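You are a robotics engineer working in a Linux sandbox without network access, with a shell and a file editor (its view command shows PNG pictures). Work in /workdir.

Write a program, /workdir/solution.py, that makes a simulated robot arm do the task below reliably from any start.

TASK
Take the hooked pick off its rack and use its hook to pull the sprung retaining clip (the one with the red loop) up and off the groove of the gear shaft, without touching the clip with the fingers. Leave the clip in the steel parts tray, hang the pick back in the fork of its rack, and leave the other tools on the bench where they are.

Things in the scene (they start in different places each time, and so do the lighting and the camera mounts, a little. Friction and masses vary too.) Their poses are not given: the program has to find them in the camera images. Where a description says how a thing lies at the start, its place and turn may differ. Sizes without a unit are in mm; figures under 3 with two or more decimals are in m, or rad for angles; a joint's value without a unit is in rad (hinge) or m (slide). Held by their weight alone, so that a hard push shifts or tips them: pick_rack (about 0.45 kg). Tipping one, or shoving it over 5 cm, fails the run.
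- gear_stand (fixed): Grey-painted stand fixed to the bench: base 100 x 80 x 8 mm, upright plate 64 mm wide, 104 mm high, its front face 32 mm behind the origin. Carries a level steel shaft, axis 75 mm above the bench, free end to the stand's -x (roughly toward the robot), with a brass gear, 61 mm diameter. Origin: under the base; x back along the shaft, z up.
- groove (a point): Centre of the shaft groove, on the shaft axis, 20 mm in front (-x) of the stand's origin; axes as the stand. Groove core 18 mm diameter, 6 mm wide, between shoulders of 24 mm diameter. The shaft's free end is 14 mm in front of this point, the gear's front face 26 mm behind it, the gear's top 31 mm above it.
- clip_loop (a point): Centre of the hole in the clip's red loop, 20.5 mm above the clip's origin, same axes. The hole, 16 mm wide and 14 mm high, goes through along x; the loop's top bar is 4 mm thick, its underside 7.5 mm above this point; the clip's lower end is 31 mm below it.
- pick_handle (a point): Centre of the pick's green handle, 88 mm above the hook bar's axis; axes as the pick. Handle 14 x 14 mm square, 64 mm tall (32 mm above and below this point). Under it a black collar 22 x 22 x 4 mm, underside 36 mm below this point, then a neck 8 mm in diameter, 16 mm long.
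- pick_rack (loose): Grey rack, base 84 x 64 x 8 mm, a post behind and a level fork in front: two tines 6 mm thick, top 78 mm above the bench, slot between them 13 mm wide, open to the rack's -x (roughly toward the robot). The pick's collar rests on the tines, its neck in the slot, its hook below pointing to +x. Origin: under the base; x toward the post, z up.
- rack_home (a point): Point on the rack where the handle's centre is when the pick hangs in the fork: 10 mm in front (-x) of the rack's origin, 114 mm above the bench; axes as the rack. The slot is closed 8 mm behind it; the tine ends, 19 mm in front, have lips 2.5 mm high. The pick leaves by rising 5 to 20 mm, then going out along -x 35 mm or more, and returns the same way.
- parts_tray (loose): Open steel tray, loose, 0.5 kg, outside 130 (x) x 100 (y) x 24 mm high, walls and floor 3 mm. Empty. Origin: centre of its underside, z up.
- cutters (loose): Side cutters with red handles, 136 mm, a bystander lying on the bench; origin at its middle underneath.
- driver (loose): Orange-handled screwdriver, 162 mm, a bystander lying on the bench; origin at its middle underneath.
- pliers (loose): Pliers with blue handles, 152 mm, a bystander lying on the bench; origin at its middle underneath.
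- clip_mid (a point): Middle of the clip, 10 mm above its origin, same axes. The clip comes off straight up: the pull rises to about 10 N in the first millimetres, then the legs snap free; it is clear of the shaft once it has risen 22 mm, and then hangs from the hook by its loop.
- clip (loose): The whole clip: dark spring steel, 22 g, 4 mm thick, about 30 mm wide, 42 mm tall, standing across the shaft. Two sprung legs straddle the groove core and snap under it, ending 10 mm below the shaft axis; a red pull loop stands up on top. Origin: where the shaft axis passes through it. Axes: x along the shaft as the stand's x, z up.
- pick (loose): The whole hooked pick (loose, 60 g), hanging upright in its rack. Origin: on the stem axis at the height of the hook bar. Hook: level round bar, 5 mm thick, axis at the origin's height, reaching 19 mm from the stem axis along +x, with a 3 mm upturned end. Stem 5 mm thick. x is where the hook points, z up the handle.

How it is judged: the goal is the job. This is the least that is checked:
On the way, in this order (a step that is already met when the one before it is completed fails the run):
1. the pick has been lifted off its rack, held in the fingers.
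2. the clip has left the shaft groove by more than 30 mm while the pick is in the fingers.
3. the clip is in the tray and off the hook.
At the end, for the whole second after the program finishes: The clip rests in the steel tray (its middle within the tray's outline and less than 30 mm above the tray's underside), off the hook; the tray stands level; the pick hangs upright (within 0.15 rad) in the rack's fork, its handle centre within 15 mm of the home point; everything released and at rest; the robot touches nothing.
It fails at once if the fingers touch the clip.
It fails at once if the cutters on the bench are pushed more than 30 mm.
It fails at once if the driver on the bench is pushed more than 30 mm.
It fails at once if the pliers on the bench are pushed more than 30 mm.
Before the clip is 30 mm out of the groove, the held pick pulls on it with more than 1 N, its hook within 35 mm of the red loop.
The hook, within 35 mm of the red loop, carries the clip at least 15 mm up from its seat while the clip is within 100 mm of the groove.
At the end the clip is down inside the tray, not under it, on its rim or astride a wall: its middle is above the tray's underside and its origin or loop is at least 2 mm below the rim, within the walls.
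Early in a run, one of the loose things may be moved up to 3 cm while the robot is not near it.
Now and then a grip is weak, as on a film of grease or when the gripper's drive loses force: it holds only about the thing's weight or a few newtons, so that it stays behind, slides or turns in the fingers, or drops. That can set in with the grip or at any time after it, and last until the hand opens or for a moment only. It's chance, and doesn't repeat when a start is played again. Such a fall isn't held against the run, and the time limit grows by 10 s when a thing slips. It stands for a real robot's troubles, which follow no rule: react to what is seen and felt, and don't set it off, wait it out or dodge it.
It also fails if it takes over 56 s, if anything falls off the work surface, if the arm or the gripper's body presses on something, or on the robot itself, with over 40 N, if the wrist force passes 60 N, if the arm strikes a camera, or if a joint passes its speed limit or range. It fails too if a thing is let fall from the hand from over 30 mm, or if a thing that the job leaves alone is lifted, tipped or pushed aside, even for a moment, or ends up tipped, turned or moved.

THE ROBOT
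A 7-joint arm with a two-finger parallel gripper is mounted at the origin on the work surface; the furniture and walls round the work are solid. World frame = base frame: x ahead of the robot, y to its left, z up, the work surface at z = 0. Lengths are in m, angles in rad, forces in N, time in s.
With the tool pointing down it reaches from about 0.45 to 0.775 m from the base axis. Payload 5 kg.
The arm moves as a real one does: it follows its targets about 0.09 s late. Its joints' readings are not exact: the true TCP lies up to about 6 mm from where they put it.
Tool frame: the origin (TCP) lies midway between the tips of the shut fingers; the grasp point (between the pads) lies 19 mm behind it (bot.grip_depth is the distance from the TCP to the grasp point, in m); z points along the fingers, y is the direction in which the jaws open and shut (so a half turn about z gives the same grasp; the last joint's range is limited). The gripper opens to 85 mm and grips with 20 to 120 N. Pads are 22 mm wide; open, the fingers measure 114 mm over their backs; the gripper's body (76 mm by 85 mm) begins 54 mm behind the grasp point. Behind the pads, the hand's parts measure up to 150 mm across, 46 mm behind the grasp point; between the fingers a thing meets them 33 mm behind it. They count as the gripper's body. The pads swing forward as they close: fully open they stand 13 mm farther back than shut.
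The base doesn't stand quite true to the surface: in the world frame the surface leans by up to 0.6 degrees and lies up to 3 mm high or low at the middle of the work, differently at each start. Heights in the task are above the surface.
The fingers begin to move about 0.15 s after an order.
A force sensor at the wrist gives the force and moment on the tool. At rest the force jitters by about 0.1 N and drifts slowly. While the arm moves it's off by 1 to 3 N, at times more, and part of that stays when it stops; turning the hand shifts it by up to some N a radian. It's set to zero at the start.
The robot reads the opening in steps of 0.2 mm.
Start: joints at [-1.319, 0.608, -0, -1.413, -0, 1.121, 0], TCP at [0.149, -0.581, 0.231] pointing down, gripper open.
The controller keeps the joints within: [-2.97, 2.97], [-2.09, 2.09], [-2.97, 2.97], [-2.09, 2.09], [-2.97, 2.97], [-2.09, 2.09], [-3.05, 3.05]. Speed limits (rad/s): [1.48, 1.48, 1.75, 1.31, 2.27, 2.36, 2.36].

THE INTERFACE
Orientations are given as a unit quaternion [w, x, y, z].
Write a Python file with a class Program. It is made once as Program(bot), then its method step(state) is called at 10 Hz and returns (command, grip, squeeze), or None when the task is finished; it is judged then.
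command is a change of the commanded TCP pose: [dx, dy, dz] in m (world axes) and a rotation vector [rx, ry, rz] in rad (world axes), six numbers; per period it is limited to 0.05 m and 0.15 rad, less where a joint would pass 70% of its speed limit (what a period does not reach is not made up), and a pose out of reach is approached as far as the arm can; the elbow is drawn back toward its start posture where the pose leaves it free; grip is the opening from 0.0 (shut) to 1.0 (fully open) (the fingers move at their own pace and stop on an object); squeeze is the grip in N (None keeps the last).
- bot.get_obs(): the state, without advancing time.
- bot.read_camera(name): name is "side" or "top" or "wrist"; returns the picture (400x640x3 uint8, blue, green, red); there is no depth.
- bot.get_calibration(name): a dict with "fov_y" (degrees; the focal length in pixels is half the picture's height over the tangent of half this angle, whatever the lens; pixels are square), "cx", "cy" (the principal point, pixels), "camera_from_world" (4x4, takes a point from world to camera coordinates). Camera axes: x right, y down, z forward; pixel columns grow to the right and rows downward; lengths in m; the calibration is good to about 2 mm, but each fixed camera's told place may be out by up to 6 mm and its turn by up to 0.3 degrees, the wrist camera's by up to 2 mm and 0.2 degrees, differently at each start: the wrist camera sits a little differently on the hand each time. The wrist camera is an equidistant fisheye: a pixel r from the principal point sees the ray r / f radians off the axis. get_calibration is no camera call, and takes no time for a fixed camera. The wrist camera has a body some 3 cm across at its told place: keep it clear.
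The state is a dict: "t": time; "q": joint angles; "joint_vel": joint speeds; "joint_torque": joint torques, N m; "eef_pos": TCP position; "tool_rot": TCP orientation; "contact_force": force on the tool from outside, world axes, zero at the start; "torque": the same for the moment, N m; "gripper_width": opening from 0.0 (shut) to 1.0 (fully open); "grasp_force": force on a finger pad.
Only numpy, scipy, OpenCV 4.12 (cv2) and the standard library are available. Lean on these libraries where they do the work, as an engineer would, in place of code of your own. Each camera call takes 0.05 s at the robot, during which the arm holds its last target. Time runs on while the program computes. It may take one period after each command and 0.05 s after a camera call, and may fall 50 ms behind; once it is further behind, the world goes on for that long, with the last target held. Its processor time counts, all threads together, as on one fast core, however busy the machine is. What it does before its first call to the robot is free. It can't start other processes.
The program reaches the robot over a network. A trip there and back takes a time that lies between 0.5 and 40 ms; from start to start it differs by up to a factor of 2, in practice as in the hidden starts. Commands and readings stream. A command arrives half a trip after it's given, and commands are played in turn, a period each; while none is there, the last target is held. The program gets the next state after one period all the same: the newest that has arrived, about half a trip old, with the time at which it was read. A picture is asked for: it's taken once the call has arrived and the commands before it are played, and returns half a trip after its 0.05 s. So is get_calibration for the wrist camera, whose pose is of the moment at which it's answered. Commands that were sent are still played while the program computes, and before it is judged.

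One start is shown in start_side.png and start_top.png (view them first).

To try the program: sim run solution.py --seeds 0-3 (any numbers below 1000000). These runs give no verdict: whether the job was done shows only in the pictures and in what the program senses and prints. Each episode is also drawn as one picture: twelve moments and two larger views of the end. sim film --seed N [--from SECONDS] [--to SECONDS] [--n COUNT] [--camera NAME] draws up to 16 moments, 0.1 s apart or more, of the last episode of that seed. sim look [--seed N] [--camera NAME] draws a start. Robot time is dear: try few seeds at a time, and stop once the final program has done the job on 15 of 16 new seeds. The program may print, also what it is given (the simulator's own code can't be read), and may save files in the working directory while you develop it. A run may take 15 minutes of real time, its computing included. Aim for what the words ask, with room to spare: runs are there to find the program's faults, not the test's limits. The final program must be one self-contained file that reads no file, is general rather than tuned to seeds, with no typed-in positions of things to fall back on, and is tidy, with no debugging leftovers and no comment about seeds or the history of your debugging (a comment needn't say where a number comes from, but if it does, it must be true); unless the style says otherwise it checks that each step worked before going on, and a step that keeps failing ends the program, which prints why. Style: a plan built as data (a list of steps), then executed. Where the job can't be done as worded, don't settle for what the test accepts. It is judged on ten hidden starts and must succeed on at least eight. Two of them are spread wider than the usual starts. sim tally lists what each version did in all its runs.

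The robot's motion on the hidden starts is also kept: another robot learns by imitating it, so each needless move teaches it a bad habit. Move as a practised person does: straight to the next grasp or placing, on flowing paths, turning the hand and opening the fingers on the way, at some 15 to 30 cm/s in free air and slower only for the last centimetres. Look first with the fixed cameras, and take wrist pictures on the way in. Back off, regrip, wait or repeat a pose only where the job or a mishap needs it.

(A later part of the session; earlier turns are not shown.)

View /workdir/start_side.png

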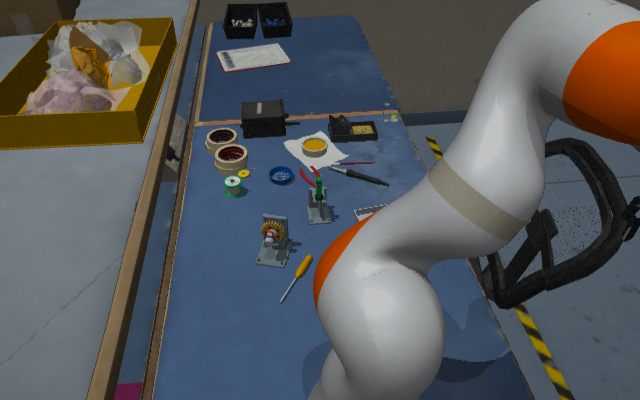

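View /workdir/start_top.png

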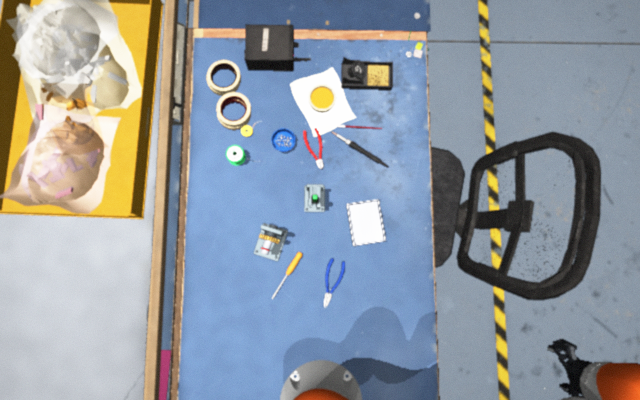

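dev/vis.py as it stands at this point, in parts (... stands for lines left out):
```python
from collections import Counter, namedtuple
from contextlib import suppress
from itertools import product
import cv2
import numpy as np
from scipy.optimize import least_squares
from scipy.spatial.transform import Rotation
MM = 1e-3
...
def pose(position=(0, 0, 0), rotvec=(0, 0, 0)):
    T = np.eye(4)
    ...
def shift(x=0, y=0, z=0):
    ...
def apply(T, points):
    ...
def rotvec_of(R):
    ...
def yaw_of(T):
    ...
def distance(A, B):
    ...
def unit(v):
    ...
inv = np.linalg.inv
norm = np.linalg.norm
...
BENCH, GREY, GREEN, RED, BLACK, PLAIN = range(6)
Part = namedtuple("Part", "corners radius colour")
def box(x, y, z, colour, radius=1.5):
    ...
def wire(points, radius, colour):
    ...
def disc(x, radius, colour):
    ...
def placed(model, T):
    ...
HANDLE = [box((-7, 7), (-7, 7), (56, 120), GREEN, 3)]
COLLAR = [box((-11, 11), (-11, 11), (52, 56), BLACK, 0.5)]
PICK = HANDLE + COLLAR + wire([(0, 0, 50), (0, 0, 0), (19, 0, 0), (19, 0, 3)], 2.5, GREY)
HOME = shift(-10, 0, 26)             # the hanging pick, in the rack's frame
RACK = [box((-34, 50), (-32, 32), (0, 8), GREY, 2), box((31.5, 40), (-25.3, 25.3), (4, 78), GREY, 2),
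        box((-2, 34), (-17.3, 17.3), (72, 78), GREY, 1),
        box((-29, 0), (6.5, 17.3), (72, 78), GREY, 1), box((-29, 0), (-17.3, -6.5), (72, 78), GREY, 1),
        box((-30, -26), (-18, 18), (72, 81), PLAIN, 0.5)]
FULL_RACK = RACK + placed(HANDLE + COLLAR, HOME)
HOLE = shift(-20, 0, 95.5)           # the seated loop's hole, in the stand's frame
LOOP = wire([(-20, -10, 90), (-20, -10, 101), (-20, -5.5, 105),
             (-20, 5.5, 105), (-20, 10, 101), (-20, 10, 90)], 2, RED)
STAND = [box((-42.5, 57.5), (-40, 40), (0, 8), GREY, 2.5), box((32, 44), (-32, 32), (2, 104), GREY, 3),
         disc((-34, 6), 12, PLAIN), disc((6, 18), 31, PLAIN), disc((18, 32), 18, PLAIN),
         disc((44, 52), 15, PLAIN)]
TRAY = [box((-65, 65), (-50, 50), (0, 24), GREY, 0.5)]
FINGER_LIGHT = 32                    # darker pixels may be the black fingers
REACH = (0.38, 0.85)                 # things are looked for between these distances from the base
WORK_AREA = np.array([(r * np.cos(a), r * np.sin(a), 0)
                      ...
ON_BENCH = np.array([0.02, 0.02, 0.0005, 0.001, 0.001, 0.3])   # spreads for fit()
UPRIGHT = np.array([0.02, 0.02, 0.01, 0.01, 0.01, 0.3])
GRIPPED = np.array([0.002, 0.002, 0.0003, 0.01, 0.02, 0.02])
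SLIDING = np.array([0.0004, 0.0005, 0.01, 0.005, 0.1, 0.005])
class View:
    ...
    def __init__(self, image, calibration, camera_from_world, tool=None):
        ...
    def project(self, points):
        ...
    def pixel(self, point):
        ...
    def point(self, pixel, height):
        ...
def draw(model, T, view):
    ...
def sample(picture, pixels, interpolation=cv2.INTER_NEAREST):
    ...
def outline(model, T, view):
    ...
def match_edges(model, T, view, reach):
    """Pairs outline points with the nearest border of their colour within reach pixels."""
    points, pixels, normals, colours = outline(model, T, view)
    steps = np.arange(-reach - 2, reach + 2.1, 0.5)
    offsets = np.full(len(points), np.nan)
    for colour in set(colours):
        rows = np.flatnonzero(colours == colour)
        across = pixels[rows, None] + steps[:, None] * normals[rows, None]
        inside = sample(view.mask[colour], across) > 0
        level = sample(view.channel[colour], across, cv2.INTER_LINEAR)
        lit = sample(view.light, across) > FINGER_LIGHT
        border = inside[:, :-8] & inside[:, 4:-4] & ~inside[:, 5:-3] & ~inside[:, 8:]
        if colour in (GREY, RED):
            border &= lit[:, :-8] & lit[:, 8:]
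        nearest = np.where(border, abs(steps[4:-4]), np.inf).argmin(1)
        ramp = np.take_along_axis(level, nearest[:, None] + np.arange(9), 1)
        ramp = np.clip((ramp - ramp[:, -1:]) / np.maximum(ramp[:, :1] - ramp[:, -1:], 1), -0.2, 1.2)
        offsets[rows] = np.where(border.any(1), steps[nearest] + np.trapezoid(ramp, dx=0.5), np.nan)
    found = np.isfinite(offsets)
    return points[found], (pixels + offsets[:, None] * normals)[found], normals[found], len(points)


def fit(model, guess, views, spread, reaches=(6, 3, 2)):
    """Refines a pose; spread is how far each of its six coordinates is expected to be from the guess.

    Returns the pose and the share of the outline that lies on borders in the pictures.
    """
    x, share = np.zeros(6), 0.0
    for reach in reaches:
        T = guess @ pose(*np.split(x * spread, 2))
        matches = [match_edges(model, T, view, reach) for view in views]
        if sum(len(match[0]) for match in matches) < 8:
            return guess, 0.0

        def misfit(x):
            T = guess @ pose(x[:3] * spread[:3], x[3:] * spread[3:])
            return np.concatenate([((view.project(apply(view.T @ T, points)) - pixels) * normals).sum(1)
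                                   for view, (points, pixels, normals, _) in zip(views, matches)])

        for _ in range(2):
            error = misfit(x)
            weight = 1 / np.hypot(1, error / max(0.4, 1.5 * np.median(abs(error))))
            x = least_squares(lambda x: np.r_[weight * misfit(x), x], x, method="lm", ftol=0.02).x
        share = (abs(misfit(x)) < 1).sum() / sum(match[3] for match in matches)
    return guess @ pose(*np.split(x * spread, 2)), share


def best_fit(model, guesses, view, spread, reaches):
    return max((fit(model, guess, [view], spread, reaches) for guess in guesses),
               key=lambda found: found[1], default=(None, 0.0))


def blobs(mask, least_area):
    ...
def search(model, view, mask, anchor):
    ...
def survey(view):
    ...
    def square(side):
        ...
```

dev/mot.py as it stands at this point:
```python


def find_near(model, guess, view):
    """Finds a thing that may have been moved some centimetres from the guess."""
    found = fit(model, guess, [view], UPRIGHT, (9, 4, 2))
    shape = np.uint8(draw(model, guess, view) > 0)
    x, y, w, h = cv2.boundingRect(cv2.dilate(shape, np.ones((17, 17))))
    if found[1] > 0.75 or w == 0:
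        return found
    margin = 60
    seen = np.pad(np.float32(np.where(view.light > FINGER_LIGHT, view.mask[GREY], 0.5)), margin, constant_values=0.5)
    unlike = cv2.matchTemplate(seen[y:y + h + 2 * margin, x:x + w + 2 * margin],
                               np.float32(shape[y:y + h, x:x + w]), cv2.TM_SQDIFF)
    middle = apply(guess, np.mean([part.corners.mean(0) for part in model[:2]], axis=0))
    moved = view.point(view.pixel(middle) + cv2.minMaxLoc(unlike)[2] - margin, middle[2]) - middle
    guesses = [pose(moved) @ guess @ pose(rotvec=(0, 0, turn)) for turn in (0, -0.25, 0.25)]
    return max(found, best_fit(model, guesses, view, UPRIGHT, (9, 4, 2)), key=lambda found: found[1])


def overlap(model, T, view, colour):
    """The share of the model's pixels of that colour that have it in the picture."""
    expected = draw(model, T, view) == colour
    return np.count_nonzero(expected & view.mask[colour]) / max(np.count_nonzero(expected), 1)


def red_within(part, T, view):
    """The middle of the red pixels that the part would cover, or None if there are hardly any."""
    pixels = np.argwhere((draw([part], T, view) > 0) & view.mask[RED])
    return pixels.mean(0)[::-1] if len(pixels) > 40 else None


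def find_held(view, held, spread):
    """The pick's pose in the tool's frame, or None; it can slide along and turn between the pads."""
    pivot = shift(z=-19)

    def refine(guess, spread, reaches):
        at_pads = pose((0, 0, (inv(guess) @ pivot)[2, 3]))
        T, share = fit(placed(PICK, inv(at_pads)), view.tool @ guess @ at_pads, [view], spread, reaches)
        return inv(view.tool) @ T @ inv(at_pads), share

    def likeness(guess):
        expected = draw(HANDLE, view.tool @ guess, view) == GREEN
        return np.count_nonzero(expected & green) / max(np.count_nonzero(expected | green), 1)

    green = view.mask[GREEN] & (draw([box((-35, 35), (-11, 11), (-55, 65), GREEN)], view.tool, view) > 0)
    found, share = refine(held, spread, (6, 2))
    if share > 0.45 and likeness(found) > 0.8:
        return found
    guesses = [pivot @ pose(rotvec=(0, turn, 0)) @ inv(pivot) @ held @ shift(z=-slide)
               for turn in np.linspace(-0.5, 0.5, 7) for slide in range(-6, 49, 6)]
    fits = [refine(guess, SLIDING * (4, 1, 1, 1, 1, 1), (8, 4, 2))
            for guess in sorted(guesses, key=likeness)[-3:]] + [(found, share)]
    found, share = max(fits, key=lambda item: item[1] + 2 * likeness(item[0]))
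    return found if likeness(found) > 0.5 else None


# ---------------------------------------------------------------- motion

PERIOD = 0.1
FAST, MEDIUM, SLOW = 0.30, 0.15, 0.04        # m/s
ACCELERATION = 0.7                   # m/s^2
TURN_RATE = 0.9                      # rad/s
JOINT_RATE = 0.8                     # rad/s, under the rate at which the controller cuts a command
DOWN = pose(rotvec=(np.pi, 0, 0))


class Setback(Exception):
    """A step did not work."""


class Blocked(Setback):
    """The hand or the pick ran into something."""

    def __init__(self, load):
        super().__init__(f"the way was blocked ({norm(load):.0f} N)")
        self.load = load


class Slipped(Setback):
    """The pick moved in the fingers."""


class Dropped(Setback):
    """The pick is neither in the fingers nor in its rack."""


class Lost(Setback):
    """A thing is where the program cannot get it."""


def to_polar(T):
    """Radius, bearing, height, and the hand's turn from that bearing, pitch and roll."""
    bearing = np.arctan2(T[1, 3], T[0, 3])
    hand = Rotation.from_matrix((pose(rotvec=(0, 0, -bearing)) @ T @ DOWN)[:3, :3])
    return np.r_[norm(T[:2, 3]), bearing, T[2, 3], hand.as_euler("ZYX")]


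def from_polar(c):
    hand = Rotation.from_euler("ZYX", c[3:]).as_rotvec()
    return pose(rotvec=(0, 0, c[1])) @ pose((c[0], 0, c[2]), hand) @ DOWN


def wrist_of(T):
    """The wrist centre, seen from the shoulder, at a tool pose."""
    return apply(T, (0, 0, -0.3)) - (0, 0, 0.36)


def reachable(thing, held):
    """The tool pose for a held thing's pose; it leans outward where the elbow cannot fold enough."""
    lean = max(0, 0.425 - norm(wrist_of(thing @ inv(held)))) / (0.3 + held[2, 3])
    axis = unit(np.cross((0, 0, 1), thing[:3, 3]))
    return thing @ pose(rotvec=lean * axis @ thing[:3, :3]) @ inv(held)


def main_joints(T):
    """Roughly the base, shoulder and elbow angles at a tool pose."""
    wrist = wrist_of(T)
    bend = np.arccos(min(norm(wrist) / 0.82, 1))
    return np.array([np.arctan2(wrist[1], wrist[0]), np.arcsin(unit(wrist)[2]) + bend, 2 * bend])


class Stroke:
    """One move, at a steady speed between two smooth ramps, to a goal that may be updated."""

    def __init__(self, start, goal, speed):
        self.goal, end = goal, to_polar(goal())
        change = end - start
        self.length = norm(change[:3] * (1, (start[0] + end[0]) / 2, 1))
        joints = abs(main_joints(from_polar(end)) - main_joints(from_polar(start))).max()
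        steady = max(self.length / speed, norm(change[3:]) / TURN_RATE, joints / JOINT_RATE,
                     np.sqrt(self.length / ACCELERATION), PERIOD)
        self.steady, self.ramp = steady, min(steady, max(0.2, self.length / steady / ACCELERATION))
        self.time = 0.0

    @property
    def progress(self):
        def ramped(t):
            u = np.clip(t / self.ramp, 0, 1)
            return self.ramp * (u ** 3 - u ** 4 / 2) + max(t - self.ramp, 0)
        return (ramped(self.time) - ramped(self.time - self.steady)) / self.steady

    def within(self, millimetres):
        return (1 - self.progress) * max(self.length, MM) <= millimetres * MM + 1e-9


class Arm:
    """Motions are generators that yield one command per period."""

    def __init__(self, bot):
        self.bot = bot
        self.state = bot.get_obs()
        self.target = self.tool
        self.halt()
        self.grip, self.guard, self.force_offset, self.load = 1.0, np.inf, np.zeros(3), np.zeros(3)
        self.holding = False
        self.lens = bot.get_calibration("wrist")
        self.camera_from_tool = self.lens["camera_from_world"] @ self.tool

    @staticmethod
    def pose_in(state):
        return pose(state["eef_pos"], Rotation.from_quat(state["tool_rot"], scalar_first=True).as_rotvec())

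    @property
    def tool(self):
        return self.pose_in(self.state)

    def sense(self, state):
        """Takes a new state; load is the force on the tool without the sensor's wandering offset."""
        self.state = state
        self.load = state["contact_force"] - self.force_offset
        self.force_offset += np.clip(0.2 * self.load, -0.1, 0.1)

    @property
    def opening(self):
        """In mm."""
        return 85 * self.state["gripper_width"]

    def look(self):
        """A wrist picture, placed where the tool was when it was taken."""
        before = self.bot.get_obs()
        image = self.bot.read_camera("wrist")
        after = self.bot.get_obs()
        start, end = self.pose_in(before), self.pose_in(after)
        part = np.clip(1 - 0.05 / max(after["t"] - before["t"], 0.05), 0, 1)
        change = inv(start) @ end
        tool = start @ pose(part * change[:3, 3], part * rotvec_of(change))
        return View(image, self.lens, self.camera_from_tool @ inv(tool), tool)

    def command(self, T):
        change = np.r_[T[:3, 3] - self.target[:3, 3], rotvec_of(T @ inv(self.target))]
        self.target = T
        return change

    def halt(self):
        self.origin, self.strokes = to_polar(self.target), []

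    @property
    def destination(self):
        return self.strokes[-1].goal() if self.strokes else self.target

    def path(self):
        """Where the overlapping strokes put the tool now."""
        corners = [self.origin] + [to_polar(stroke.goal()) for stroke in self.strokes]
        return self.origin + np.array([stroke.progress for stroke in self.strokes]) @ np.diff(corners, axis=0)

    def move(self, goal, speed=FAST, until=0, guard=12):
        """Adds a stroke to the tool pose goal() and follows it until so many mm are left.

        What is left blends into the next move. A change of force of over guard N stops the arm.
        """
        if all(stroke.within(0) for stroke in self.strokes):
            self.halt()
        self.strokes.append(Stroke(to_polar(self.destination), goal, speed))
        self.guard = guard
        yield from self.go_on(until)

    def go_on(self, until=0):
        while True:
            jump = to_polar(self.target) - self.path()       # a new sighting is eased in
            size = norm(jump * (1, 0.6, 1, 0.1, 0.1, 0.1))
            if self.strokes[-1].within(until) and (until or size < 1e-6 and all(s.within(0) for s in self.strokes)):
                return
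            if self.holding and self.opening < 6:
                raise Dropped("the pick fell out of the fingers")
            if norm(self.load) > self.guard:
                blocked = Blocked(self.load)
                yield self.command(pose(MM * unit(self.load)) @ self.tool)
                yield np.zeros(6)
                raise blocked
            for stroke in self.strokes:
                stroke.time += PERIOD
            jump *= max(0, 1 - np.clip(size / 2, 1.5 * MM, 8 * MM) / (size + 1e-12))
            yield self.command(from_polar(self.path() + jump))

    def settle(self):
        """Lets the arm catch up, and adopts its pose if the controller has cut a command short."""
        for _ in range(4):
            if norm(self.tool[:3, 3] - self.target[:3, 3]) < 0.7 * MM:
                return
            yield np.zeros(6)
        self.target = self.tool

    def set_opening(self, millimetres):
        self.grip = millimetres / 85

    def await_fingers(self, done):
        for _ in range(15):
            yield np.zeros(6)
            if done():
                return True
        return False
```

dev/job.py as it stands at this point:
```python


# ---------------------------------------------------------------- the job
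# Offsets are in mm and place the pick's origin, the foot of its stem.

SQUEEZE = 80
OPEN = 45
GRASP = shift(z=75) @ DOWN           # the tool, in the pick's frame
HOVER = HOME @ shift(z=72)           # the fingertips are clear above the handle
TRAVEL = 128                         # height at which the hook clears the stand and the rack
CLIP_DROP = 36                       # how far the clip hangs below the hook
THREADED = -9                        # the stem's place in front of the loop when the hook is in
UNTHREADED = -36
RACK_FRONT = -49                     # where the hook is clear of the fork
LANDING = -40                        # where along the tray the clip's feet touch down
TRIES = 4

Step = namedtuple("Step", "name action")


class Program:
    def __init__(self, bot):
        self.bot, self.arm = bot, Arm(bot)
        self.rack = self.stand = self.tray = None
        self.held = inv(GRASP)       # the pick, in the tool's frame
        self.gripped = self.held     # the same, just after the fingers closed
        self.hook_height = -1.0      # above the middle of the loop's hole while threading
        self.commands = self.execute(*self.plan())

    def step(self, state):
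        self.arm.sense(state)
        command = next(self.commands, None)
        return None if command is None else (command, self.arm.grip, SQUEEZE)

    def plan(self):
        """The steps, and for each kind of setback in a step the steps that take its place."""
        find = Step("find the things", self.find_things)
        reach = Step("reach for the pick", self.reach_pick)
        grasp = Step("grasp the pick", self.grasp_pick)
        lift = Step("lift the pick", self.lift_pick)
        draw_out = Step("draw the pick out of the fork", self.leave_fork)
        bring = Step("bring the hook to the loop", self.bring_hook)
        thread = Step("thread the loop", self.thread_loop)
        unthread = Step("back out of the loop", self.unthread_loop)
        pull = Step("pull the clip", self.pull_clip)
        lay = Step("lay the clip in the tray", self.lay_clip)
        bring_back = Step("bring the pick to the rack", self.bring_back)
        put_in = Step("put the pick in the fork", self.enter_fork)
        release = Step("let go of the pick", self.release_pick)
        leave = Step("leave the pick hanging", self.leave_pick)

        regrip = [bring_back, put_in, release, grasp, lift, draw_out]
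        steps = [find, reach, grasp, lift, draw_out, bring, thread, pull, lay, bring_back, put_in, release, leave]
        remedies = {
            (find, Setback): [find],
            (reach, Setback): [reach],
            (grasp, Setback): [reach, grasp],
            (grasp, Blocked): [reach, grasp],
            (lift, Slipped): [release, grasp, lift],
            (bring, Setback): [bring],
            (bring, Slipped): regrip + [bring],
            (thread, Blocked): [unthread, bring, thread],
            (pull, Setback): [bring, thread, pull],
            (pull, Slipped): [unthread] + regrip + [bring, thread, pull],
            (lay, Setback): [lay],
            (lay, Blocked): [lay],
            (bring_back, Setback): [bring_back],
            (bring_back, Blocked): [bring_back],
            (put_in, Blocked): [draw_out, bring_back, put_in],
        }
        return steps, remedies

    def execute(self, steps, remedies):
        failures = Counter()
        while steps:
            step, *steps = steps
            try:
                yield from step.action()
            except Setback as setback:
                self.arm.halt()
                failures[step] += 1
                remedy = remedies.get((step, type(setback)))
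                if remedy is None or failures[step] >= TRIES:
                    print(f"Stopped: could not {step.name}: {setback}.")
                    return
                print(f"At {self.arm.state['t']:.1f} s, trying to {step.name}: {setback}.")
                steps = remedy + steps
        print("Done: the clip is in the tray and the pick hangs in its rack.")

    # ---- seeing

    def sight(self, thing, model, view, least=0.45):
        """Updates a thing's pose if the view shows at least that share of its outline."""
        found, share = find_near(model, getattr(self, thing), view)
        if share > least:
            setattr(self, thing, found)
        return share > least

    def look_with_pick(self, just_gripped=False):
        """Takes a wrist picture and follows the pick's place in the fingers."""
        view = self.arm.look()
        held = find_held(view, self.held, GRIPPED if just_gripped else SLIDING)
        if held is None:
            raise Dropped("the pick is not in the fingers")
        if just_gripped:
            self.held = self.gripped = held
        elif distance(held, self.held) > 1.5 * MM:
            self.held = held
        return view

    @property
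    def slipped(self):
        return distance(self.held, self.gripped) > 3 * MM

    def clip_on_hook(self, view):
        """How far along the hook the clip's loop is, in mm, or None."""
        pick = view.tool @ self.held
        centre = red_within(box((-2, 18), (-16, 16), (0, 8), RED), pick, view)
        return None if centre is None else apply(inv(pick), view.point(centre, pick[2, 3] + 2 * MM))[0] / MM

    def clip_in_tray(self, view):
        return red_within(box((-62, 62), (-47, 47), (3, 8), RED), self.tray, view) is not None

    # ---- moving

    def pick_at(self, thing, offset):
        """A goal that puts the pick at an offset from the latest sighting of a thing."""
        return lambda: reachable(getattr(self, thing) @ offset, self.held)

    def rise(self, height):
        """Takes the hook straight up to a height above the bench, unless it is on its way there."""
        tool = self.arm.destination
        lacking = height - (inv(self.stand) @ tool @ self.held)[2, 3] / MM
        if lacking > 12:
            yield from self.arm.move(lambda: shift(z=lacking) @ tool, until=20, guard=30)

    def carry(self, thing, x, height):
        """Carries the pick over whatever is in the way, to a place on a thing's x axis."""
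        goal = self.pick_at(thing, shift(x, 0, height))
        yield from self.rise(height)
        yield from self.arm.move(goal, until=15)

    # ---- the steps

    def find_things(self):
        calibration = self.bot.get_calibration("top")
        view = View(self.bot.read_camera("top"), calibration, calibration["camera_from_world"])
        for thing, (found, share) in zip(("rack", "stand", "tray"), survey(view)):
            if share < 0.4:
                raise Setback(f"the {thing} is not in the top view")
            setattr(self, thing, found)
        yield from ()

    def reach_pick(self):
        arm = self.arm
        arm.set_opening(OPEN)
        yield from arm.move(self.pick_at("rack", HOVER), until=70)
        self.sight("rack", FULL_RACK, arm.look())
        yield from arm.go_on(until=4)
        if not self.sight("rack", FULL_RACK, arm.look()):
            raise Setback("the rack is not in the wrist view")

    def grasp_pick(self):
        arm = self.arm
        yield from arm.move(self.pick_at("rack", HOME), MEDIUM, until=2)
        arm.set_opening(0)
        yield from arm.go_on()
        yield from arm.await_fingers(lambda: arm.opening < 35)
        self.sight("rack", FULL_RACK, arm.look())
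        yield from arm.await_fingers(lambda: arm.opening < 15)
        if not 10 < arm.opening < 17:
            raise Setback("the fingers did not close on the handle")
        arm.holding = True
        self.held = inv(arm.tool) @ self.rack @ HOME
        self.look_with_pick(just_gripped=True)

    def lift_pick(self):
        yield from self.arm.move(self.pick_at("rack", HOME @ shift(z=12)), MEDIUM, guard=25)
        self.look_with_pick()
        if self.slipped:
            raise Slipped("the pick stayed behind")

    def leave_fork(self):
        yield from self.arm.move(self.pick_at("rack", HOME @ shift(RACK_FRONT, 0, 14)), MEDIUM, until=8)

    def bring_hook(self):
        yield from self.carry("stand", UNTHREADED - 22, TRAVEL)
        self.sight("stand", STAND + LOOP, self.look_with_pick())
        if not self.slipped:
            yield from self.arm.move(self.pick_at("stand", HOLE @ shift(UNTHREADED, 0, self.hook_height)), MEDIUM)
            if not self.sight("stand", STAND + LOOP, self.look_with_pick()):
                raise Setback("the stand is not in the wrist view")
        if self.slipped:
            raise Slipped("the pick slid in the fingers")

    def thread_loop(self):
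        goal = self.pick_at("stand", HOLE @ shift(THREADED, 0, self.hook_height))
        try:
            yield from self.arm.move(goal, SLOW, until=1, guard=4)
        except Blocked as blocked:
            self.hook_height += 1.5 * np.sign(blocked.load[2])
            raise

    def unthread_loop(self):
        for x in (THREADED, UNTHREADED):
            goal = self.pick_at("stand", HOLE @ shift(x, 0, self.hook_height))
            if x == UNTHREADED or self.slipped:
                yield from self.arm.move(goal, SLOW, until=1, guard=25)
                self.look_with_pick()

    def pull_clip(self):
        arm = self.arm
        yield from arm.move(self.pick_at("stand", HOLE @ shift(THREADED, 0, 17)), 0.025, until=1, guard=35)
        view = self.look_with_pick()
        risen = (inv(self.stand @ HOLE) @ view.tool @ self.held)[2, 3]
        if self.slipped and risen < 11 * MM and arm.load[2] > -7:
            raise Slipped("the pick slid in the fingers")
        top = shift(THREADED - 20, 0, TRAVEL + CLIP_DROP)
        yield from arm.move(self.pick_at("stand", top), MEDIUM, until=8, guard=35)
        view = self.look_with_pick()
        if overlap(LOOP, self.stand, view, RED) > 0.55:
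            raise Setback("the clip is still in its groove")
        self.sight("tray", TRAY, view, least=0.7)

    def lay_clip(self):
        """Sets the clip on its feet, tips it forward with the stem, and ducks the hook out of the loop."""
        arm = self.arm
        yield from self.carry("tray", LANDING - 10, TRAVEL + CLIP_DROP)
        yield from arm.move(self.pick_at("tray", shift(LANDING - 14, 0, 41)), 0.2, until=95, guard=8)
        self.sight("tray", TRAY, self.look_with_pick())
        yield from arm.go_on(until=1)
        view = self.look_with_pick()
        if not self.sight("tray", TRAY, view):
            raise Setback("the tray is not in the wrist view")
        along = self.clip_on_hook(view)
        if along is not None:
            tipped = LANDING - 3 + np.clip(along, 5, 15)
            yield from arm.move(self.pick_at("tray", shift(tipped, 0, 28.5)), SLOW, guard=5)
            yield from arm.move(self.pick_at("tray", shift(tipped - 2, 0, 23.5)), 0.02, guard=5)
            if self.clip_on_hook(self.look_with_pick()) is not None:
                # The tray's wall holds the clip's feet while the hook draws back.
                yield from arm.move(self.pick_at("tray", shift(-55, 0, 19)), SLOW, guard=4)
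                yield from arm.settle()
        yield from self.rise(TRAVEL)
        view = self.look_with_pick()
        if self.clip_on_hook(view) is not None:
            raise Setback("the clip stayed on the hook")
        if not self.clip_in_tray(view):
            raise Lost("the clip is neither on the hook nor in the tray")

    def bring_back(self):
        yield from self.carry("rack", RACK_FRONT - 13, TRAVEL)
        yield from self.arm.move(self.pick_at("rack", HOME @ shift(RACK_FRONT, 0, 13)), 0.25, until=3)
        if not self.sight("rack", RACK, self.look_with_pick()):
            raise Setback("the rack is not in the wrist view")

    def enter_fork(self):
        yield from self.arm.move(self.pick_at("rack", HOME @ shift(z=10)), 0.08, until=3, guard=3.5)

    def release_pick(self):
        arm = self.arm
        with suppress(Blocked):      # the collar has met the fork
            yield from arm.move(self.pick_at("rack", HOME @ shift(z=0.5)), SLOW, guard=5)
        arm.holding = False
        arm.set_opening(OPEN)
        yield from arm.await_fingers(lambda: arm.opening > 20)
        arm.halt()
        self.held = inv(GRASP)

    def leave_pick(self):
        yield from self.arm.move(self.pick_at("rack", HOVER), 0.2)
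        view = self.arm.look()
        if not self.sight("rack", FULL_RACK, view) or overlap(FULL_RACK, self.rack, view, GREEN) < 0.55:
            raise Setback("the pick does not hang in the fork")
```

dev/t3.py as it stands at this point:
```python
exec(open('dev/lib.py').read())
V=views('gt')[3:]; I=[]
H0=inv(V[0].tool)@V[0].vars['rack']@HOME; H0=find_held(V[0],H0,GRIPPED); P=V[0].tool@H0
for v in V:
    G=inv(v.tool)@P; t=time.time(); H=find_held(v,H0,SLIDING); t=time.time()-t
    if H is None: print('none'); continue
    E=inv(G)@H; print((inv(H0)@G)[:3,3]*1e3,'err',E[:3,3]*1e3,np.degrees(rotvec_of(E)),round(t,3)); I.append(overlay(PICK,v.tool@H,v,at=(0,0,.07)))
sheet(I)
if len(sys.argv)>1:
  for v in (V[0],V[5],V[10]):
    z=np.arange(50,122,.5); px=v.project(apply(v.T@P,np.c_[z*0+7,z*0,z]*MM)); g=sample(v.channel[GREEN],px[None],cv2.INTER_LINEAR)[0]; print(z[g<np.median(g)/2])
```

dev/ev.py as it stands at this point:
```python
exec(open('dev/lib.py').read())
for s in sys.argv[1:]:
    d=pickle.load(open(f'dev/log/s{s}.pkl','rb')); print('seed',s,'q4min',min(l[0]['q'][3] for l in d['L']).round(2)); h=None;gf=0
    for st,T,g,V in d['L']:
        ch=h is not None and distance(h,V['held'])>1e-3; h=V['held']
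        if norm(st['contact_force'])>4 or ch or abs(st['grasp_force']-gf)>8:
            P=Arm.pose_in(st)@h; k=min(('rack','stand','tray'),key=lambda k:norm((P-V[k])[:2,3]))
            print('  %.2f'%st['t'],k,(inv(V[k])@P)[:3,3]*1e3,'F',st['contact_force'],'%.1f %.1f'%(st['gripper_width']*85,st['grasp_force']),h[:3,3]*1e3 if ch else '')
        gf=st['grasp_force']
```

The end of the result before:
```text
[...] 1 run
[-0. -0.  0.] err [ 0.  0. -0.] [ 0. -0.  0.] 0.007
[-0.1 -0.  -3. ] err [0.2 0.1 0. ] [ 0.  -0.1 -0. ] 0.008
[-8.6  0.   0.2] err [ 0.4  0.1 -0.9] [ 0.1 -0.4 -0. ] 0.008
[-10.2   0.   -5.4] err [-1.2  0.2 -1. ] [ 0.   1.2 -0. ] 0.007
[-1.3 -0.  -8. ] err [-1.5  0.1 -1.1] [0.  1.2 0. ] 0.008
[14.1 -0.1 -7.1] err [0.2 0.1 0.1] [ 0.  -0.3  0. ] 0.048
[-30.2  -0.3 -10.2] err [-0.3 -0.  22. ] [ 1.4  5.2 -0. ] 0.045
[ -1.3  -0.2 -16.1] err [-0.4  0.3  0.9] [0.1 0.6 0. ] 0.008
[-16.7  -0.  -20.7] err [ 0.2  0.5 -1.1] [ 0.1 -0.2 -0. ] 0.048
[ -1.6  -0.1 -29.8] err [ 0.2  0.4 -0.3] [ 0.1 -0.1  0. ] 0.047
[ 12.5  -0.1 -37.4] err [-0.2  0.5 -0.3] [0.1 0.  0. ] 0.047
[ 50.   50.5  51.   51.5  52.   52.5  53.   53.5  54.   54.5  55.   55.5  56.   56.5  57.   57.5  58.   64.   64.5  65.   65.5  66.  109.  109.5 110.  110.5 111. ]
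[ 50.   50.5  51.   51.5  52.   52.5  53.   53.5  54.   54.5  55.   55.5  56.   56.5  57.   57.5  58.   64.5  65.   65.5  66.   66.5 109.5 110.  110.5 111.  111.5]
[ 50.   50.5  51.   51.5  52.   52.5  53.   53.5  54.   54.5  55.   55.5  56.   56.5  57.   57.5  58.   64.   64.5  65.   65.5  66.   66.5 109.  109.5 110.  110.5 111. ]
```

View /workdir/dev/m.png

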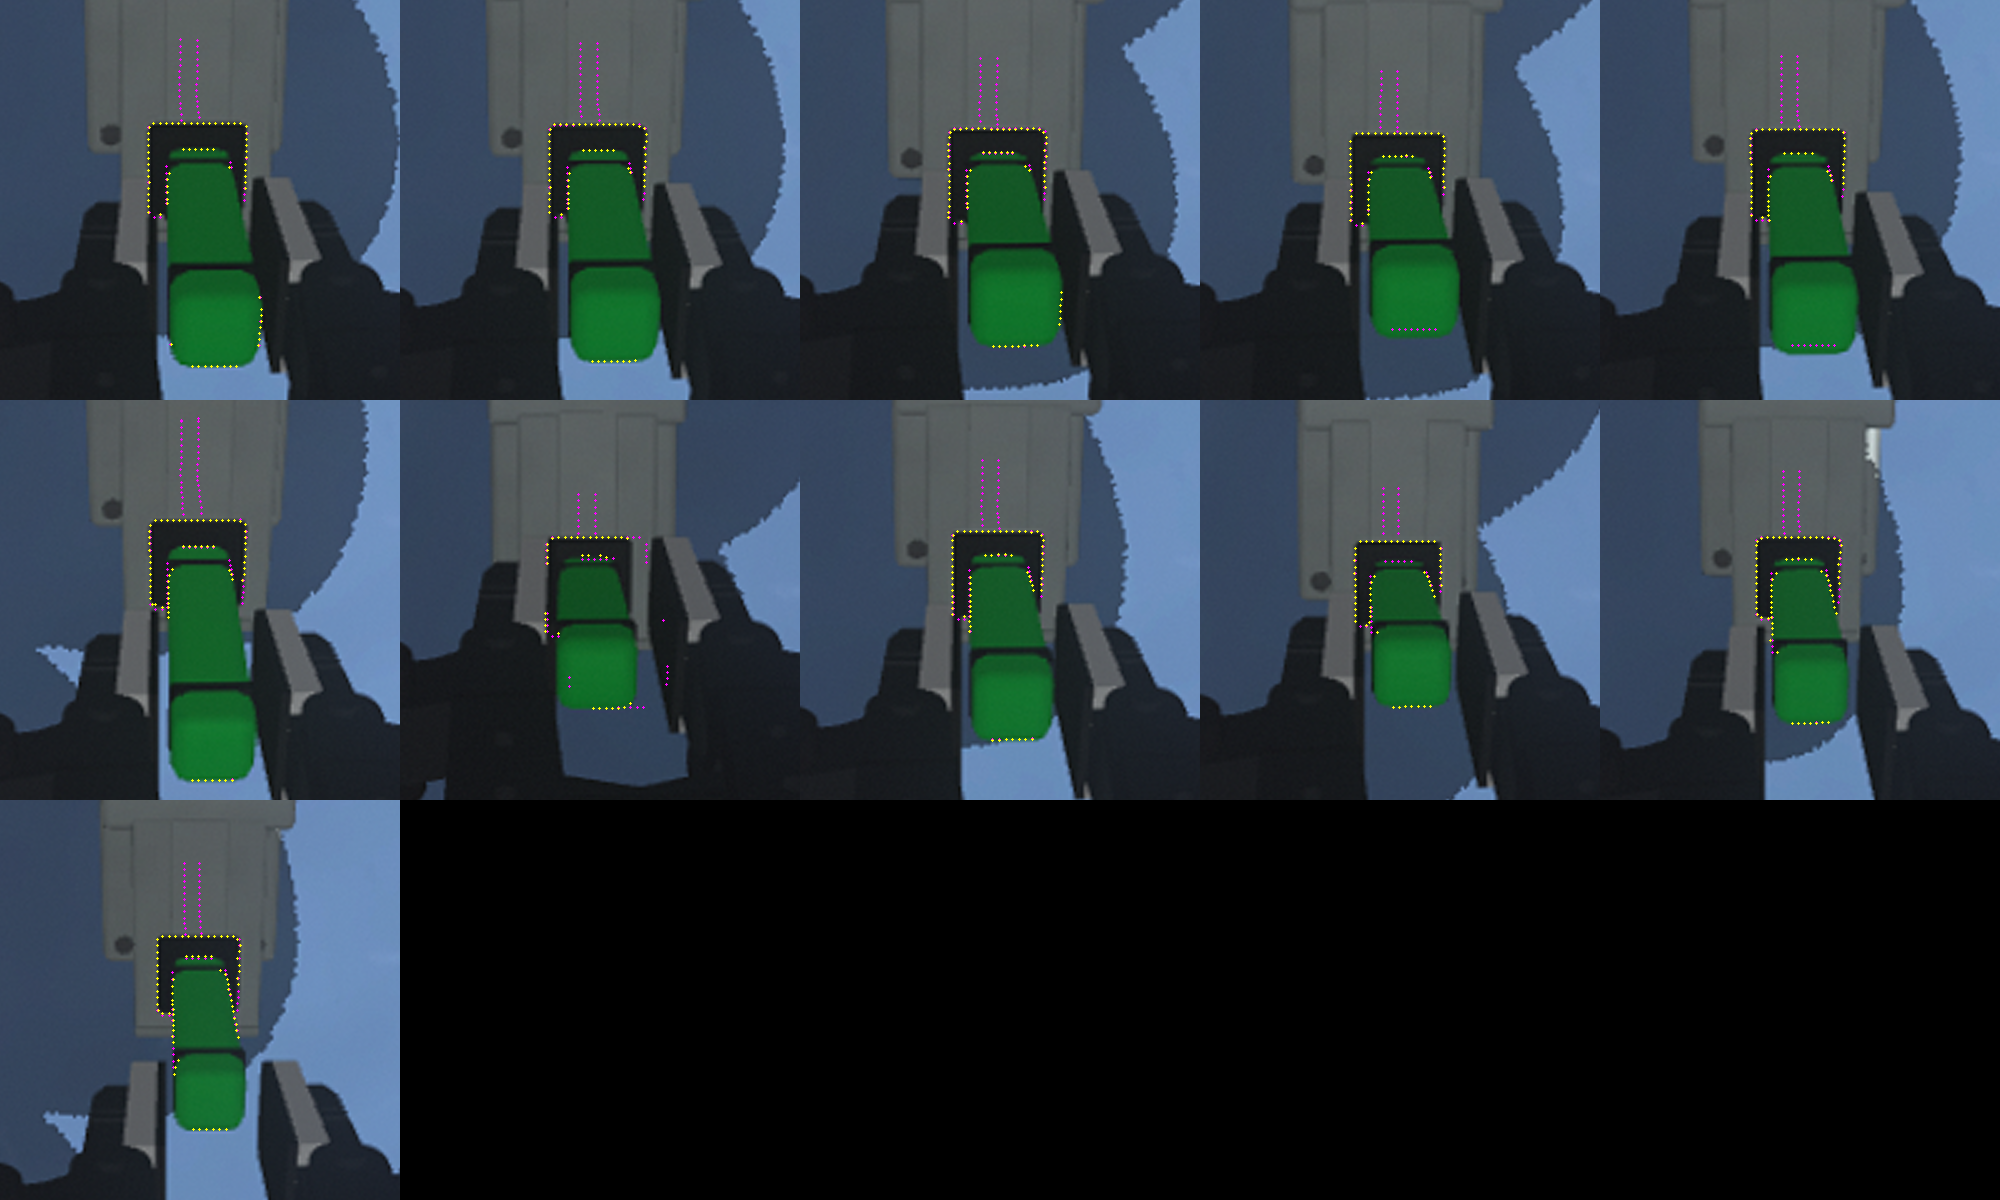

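```bash
cd /workdir; python3 - <<'E'
exec(open('dev/sub.py').read())
sub('dev/vis.py',
("error / max(0.4, 1.5 * np.median(abs(error)))","error / max(reach / 5, 1.5 * np.median(abs(error)))"),
("""        if colour in (GREY, RED):""","""        border &= level[:, :-8] > level[:, 8:] + (15 if colour == BLACK else 5)
        if colour in (GREY, RED):"""))
m=open('dev/mot.py').read()
a=m.index('def find_held'); b=m.index('# ---------------------------------------------------------------- motion')
m=m[:a]+'''def handle_pixels(view):
    """What is green between and below the fingers."""
    return view.mask[GREEN] & (draw([box((-35, 35), (-11, 11), (-55, 65), GREEN)], view.tool, view) > 0)


def find_held(view, held, spread):
    """The pick's pose in the tool's frame, or None; it can slide along and turn between the pads."""
    pivot, green = shift(z=-19), handle_pixels(view)

    def refine(guess):
        at_pads = pose((0, 0, (inv(guess) @ pivot)[2, 3]))
        T, share = fit(placed(PICK, inv(at_pads)), view.tool @ guess @ at_pads, view, spread, (10, 5, 2))
        return inv(view.tool) @ T @ inv(at_pads), share

    def likeness(guess):
        expected = draw(HANDLE, view.tool @ guess, view) == GREEN
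        return np.count_nonzero(expected & green) / max(np.count_nonzero(expected | green), 1)

    guesses = [held]
    if spread is SLIDING:
        moved = [pivot @ pose(rotvec=(0, turn, 0)) @ inv(pivot) @ held @ shift(z=-slide)
                 for turn in np.linspace(-0.5, 0.5, 9) for slide in range(-6, 49, 6)]
        guesses += sorted(moved, key=likeness)[-3:]
    found, _ = max(map(refine, guesses), key=lambda item: item[1] + 2 * likeness(item[0]))
    return found if likeness(found) > 0.5 else None


'''+m[b:]
a=m.index('    def settle'); b=m.index('    def set_opening')
m=m[:a]+m[b:]
open('dev/mot.py','w').write(m)
v=open('dev/vis.py').read()
a=v.index('def fit('); b=v.index('def best_fit')
v=v[:a]+'''def fit(model, guess, view, spread, reaches):
    """Refines a pose; spread is how far each of its six coordinates is expected to be from the guess.

    Returns the pose and the share of the outline that lies on borders in the picture.
    """
    def moved(x):
        return guess @ pose(x[:3] * spread[:3], x[3:] * spread[3:])

    def misfit(x):
        return ((view.project(apply(view.T @ moved(x), points)) - pixels) * normals).sum(1)

    x = np.zeros(6)
    for reach in reaches:
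        points, pixels, normals, count = match_edges(model, moved(x), view, reach)
        if len(points) < 12:
            return guess, 0.0
        for _ in range(2):
            error = misfit(x)
            weight = 1 / np.hypot(1, error / max(reach / 5, 1.5 * np.median(abs(error))))
            x = least_squares(lambda x: np.r_[weight * misfit(x), x], x, method="lm", ftol=0.02).x
    return moved(x), np.count_nonzero(abs(misfit(x)) < 1) / count


'''+v[b:]
v=v.replace('fit(model, guess, [view]','fit(model, guess, view'); open('dev/vis.py','w').write(v)
sub('dev/mot.py',('fit(model, guess, [view]','fit(model, guess, view'),
('''-0.1, 0.1)
''','''-0.1, 0.1)
        # A free arm that is outside the span of its last targets has had a command cut short.
        here = to_polar(self.tool)
        lost = here - np.clip(here, self.recent.min(0), self.recent.max(0))
        if norm(lost * LEVERS) > 0.8 * MM and norm(self.load) < 3:
            self.recent += lost
            self.target = from_polar(self.recent[-1])
'''),
("        self.halt()\n        self.grip","        self.recent = np.tile(to_polar(self.target), (4, 1))\n        self.halt()\n        self.grip"),
("        self.target = T\n","        self.target, self.recent = T, np.vstack([self.recent[1:], to_polar(T)])\n"),
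("jump * (1, 0.6, 1, 0.1, 0.1, 0.1)","jump * LEVERS"),
("DOWN = ","LEVERS = np.array([1, 0.6, 1, 0.1, 0.1, 0.1])   # metres per unit of each coordinate of to_polar()\nDOWN = "),
("                yield np.zeros(6)\n                raise","                yield self.command(self.target)\n                raise"),
("            yield np.zeros(6)\n            if done():\n                return True\n        return False\n","            yield self.command(self.target)\n            if done():\n                return\n"))
sub('dev/job.py',
('''        held = find_held(view, self.held, GRIPPED if just_gripped else SLIDING)
        if held is None:
            raise Dropped("the pick is not in the fingers")
        if just_gripped:
            self.held = self.gripped = held
        elif distance(held, self.held) > 1.5 * MM:
            self.held = held
        return view
''','''        handle = handle_pixels(view)
        if just_gripped or cv2.erode(np.uint8(handle ^ self.handle), np.ones((2, 3))).sum() > 12:
            held = find_held(view, self.held, GRIPPED if just_gripped else SLIDING)
            if held is None:
                raise Dropped("the pick is not in the fingers")
            self.held, self.handle = held, handle
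        return view
'''),
("        self.look_with_pick(just_gripped=True)\n","        self.look_with_pick(just_gripped=True)\n        self.gripped = self.held\n"),
("        self.hook_height = -1.0 ","        self.handle = None           # the handle's pixels when that place was last measured\n        self.hook_height = -1.5 "),
("                yield from arm.settle()\n",""),
('''        if not self.sight("rack", RACK, self.look_with_pick()):
            raise Setback("the rack is not in the wrist view")
''','''        known = self.rack @ HOME
        if not self.sight("rack", RACK, self.look_with_pick()):
            raise Setback("the rack is not in the wrist view")
        self.rack = pose((0, 0, (known - self.rack @ HOME)[2, 3])) @ self.rack   # height as seen at the grasp
'''),
('''until=3, guard=3.5)
''','''until=1, guard=3.5)
        before = self.held
        self.look_with_pick()
        neck = (0, 0, 50 * MM)
        if norm(apply(inv(before) @ self.held, neck)[:2]) > 4 * MM:
            raise Slipped("the pick turned in the fingers")
'''),
("HOME @ shift(z=0.5)","HOME @ shift(z=1)"),
("with suppress(Blocked):      # the collar has met the fork","with suppress(Blocked, Dropped):     # either way the collar is on the fork"),
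('''        arm.holding = False
        arm.set_opening(OPEN)
        yield from arm.await_fingers(lambda: arm.opening > 20)
        arm.halt()
        self.held = inv(GRASP)
''','''        self.open_hand()
        yield from arm.await_fingers(lambda: arm.opening > 20)
'''),
('''        arm.set_opening(OPEN)
        yield from arm.move(self.pick_at("rack", HOVER)''','''        self.open_hand()
        yield from arm.move(self.pick_at("rack", HOVER)'''),
('''        if not self.sight("rack", FULL_RACK, arm.look()):
            raise Setback("the rack is not in the wrist view")
''','''        self.check_hanging()
'''),
('''        view = self.arm.look()
        if not self.sight("rack", FULL_RACK, view) or overlap(FULL_RACK, self.rack, view, GREEN) < 0.55:
            raise Setback("the pick does not hang in the fork")
''','''        self.check_hanging()
'''),
('''    def clip_on_hook''','''    def check_hanging(self):
        view = self.arm.look()
        if not self.sight("rack", FULL_RACK, view) or overlap(FULL_RACK, self.rack, view, GREEN) < 0.4:
            raise Setback("the pick is not seen hanging in its rack")

    def clip_on_hook'''),
('''    def rise(self''','''    def open_hand(self):
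        self.arm.halt()
        self.arm.set_opening(OPEN)
        self.arm.holding, self.held = False, inv(GRASP)

    def rise(self'''),
("            (lift, Slipped)","            (grasp, Dropped): [reach, grasp],\n            (lift, Dropped): [reach, grasp, lift],\n            (lift, Slipped)"),
("            (put_in, Blocked)","            (put_in, Slipped): [draw_out, bring_back, put_in],\n            (put_in, Blocked)"))
E
python3 dev/t3.py
cat > dev/t4.py <<'E'
exec(open('dev/lib.py').read())
rng=np.random.default_rng(0)
for s in sys.argv[1:]:
    V=views(s); H=[handle_pixels(v) for v in V if v.w<15]
    print(s,'change',[int(cv2.erode(np.uint8(h^H[0]),np.ones((2,3))).sum()) for h in H])
    L=pickle.load(open(f'dev/log/s{s}.pkl','rb'))['L']; T=np.array([to_polar(l[1]) for l in L]); e=[]
    for i in range(4,len(L)):
        h=to_polar(Arm.pose_in(L[i][0])); e.append(norm((h-np.clip(h,T[i-4:i].min(0),T[i-4:i].max(0)))*LEVERS)*1e3)
    print('  lost',np.sort(e)[-4:].round(2),'top-wrist',[round(distance(L[0][3][k],L[-1][3][k])*1e3) for k in ('rack','stand','tray')])
    W=[v for v in V if norm((v.tool-L[-1][3]['tray'])[:2,3])<.08 and v.w<15]
    for k,m,v in (('rack',FULL_RACK,V[0]),('rack',FULL_RACK,V[1]),('tray',TRAY,W[0])):
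        G=L[-1][3][k]; o=[]
        for a in np.arange(8)*.785:
            t=time.time(); F,sh=find_near(m,shift(37*np.cos(a),37*np.sin(a),-3)@G@pose(rotvec=(0,0,rng.uniform(-.3,.3))),v); o.append((distance(F,G)*1e3,sh*100,(time.time()-t)*1e3))
        o=np.array(o); print('  ',k,o[:,0],o[:,1].astype(int),int(o[:,2].max()))
E
python3 dev/t4.py 2 3 4 5 14 16 20 29
```

```text
[ 0. -0. -0.] err [ 0. -0. -0.] [ 0. -0.  0.] 0.048
[-0.1 -0.  -3. ] err [ 0.2  0.1 -0.6] [ 0.  -0.3 -0. ] 0.049
[-8.6  0.   0.2] err [ 0.4  0.1 -1.5] [ 0.1 -0.6 -0. ] 0.048
[-10.2   0.   -5.4] err [ 0.2  0.2 -0.7] [ 0.  -0.2 -0. ] 0.049
[-1.3 -0.  -8. ] err [0.2 0.2 0.5] [0.1 0.  0. ] 0.05
[14.1 -0.1 -7.1] err [0.2 0.1 0.7] [0. 0. 0.] 0.049
[-30.2  -0.3 -10.2] err [-0.3  0.  22.8] [ 1.4  5.4 -0. ] 0.045
[ -1.3  -0.2 -16.1] err [-0.2  0.3  0.7] [0.1 0.4 0. ] 0.049
[-16.7  -0.  -20.7] err [ 0.2  0.5 -0.9] [ 0.1 -0.1 -0. ] 0.048
[ -1.6  -0.1 -29.8] err [0.1 0.5 0.7] [0.1 0.2 0. ] 0.049
[ 12.5  -0.1 -37.4] err [-0.1  0.5  0.4] [0.1 0.2 0. ] 0.045
2 change [0, 0, 0, 0, 0, 0, 0, 0, 0, 0, 0, 0]
  lost [0.3 0.3 0.4 0.5] top-wrist [10, 11, 10]
   rack [3.6 3.7 3.6 3.7 3.7 3.7 3.6 3.6] [84 84 83 82 84 84 84 83] 50
   rack [0.6 0.6 0.6 0.6 0.6 0.6 0.6 0.6] [89 89 89 89 89 89 89 89] 50
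   tray [2.9 2.9 2.9 2.9 2.9 2.9 2.9 2.9] [98 98 98 98 98 98 98 97] 38
3 change [0, 0, 0, 0, 0, 0, 0, 0, 0, 0, 0, 0]
  lost [0.3 0.3 0.4 0.4] top-wrist [4, 4, 22]
   rack [0.9 0.9 0.9 0.9 0.9 0.9 0.9 0.9] [87 86 86 87 87 86 86 87] 49
   rack [0.9 0.9 0.9 0.9 0.9 0.9 0.9 0.9] [94 94 94 94 94 94 94 94] 49
   tray [1.2 1.2 1.2 1.2 1.2 1.2 1.2 1.2] [100 100 100 100 100 100 100 100] 38
4 change [0, 0, 0, 0, 0, 0, 0, 0, 0, 0, 0, 0]
  lost [0.3 0.3 0.3 0.4] top-wrist [7, 8, 26]
   rack [2.4 2.4 2.4 2.3 2.3 2.4 2.4 2.4] [81 81 80 82 82 82 82 82] 49
   rack [0.6 0.6 0.6 0.6 0.6 0.6 0.6 0.6] [91 91 91 91 91 91 91 91] 47
   tray [0.9 0.9 0.9 0.9 0.9 0.9 0.9 0.9] [100 100 100 100 100 100 100 100] 39
5 change [0, 0, 0, 0, 213, 216, 217, 212, 214, 212, 216]
  lost [0.2 0.3 0.3 0.4] top-wrist [3, 3, 26]
   rack [8.6 5.3 1.1 8.4 1.1 1.  1.  1.7] [53 50 59 57 59 58 59 58] 48
   rack [0.2 0.1 0.1 0.2 0.2 0.2 0.2 0.2] [91 91 91 90 92 90 90 90] 50
   tray [0.6 0.6 0.6 0.6 0.6 0.6 0.6 0.6] [98 98 98 98 98 98 98 98] 37
14 change [0, 0, 0, 0, 0, 0, 0, 0, 0, 0, 0]
  lost [0.3 0.3 0.4 0.4] top-wrist [9, 8, 27]
   rack [0.2 0.1 0.2 0.2 0.2 0.2 0.2 0.2] [93 94 93 94 95 94 94 95] 50
   rack [0.9 0.9 0.9 0.9 0.8 0.9 0.9 0.9] [94 94 94 94 94 94 94 94] 48
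   tray [0.7 0.7 0.7 0.7 0.7 0.7 0.7 0.7] [98 98 98 98 98 98 98 98] 38
16 change [0, 0, 0, 0, 0, 0, 0, 0, 0, 0, 0]
  lost [0.3 0.3 0.3 0.4] top-wrist [8, 9, 17]
   rack [  0.3   0.4   0.6 106.4   0.5   0.5   0.4   0.3] [71 72 70 32 73 72 72 72] 48
   rack [0.3 0.3 0.4 0.3 0.3 0.4 0.3 0.4] [80 80 80 80 80 80 80 81] 49
   tray [0.8 0.8 0.8 0.8 0.8 0.8 0.8 0.8] [90 90 90 90 90 90 90 90] 37
20 change [0, 0, 0, 0, 0, 0, 0, 0, 0, 0, 0]
  lost [0.3 0.3 0.3 0.4] top-wrist [8, 6, 19]
   rack [0.7 0.6 0.9 0.7 0.6 0.6 0.8 0.8] [85 83 86 84 85 83 86 86] 51
   rack [0.7 0.7 0.7 0.7 0.8 0.7 0.7 0.7] [87 88 87 88 88 88 88 88] 48
   tray [1.  1.1 1.  1.  1.  1.  1.1 1.1] [87 88 88 87 87 87 87 88] 38
29 change [0, 0, 0, 0, 0, 0, 0, 0, 0, 0, 0]
  lost [0.3 0.3 0.3 0.4] top-wrist [8, 5, 27]
   rack [3.9 4.1 4.2 3.8 4.3 4.2 4.2 3.9] [68 68 68 67 72 69 69 67] 51
   rack [0.8 0.8 0.8 0.8 0.8 0.8 0.8 0.7] [83 82 82 82 82 82 82 82] 49
   tray [3.1 3.1 3.1 3.1 3.1 3.1 3.1 3.1] [93 93 93 93 93 93 93 93] 38
```

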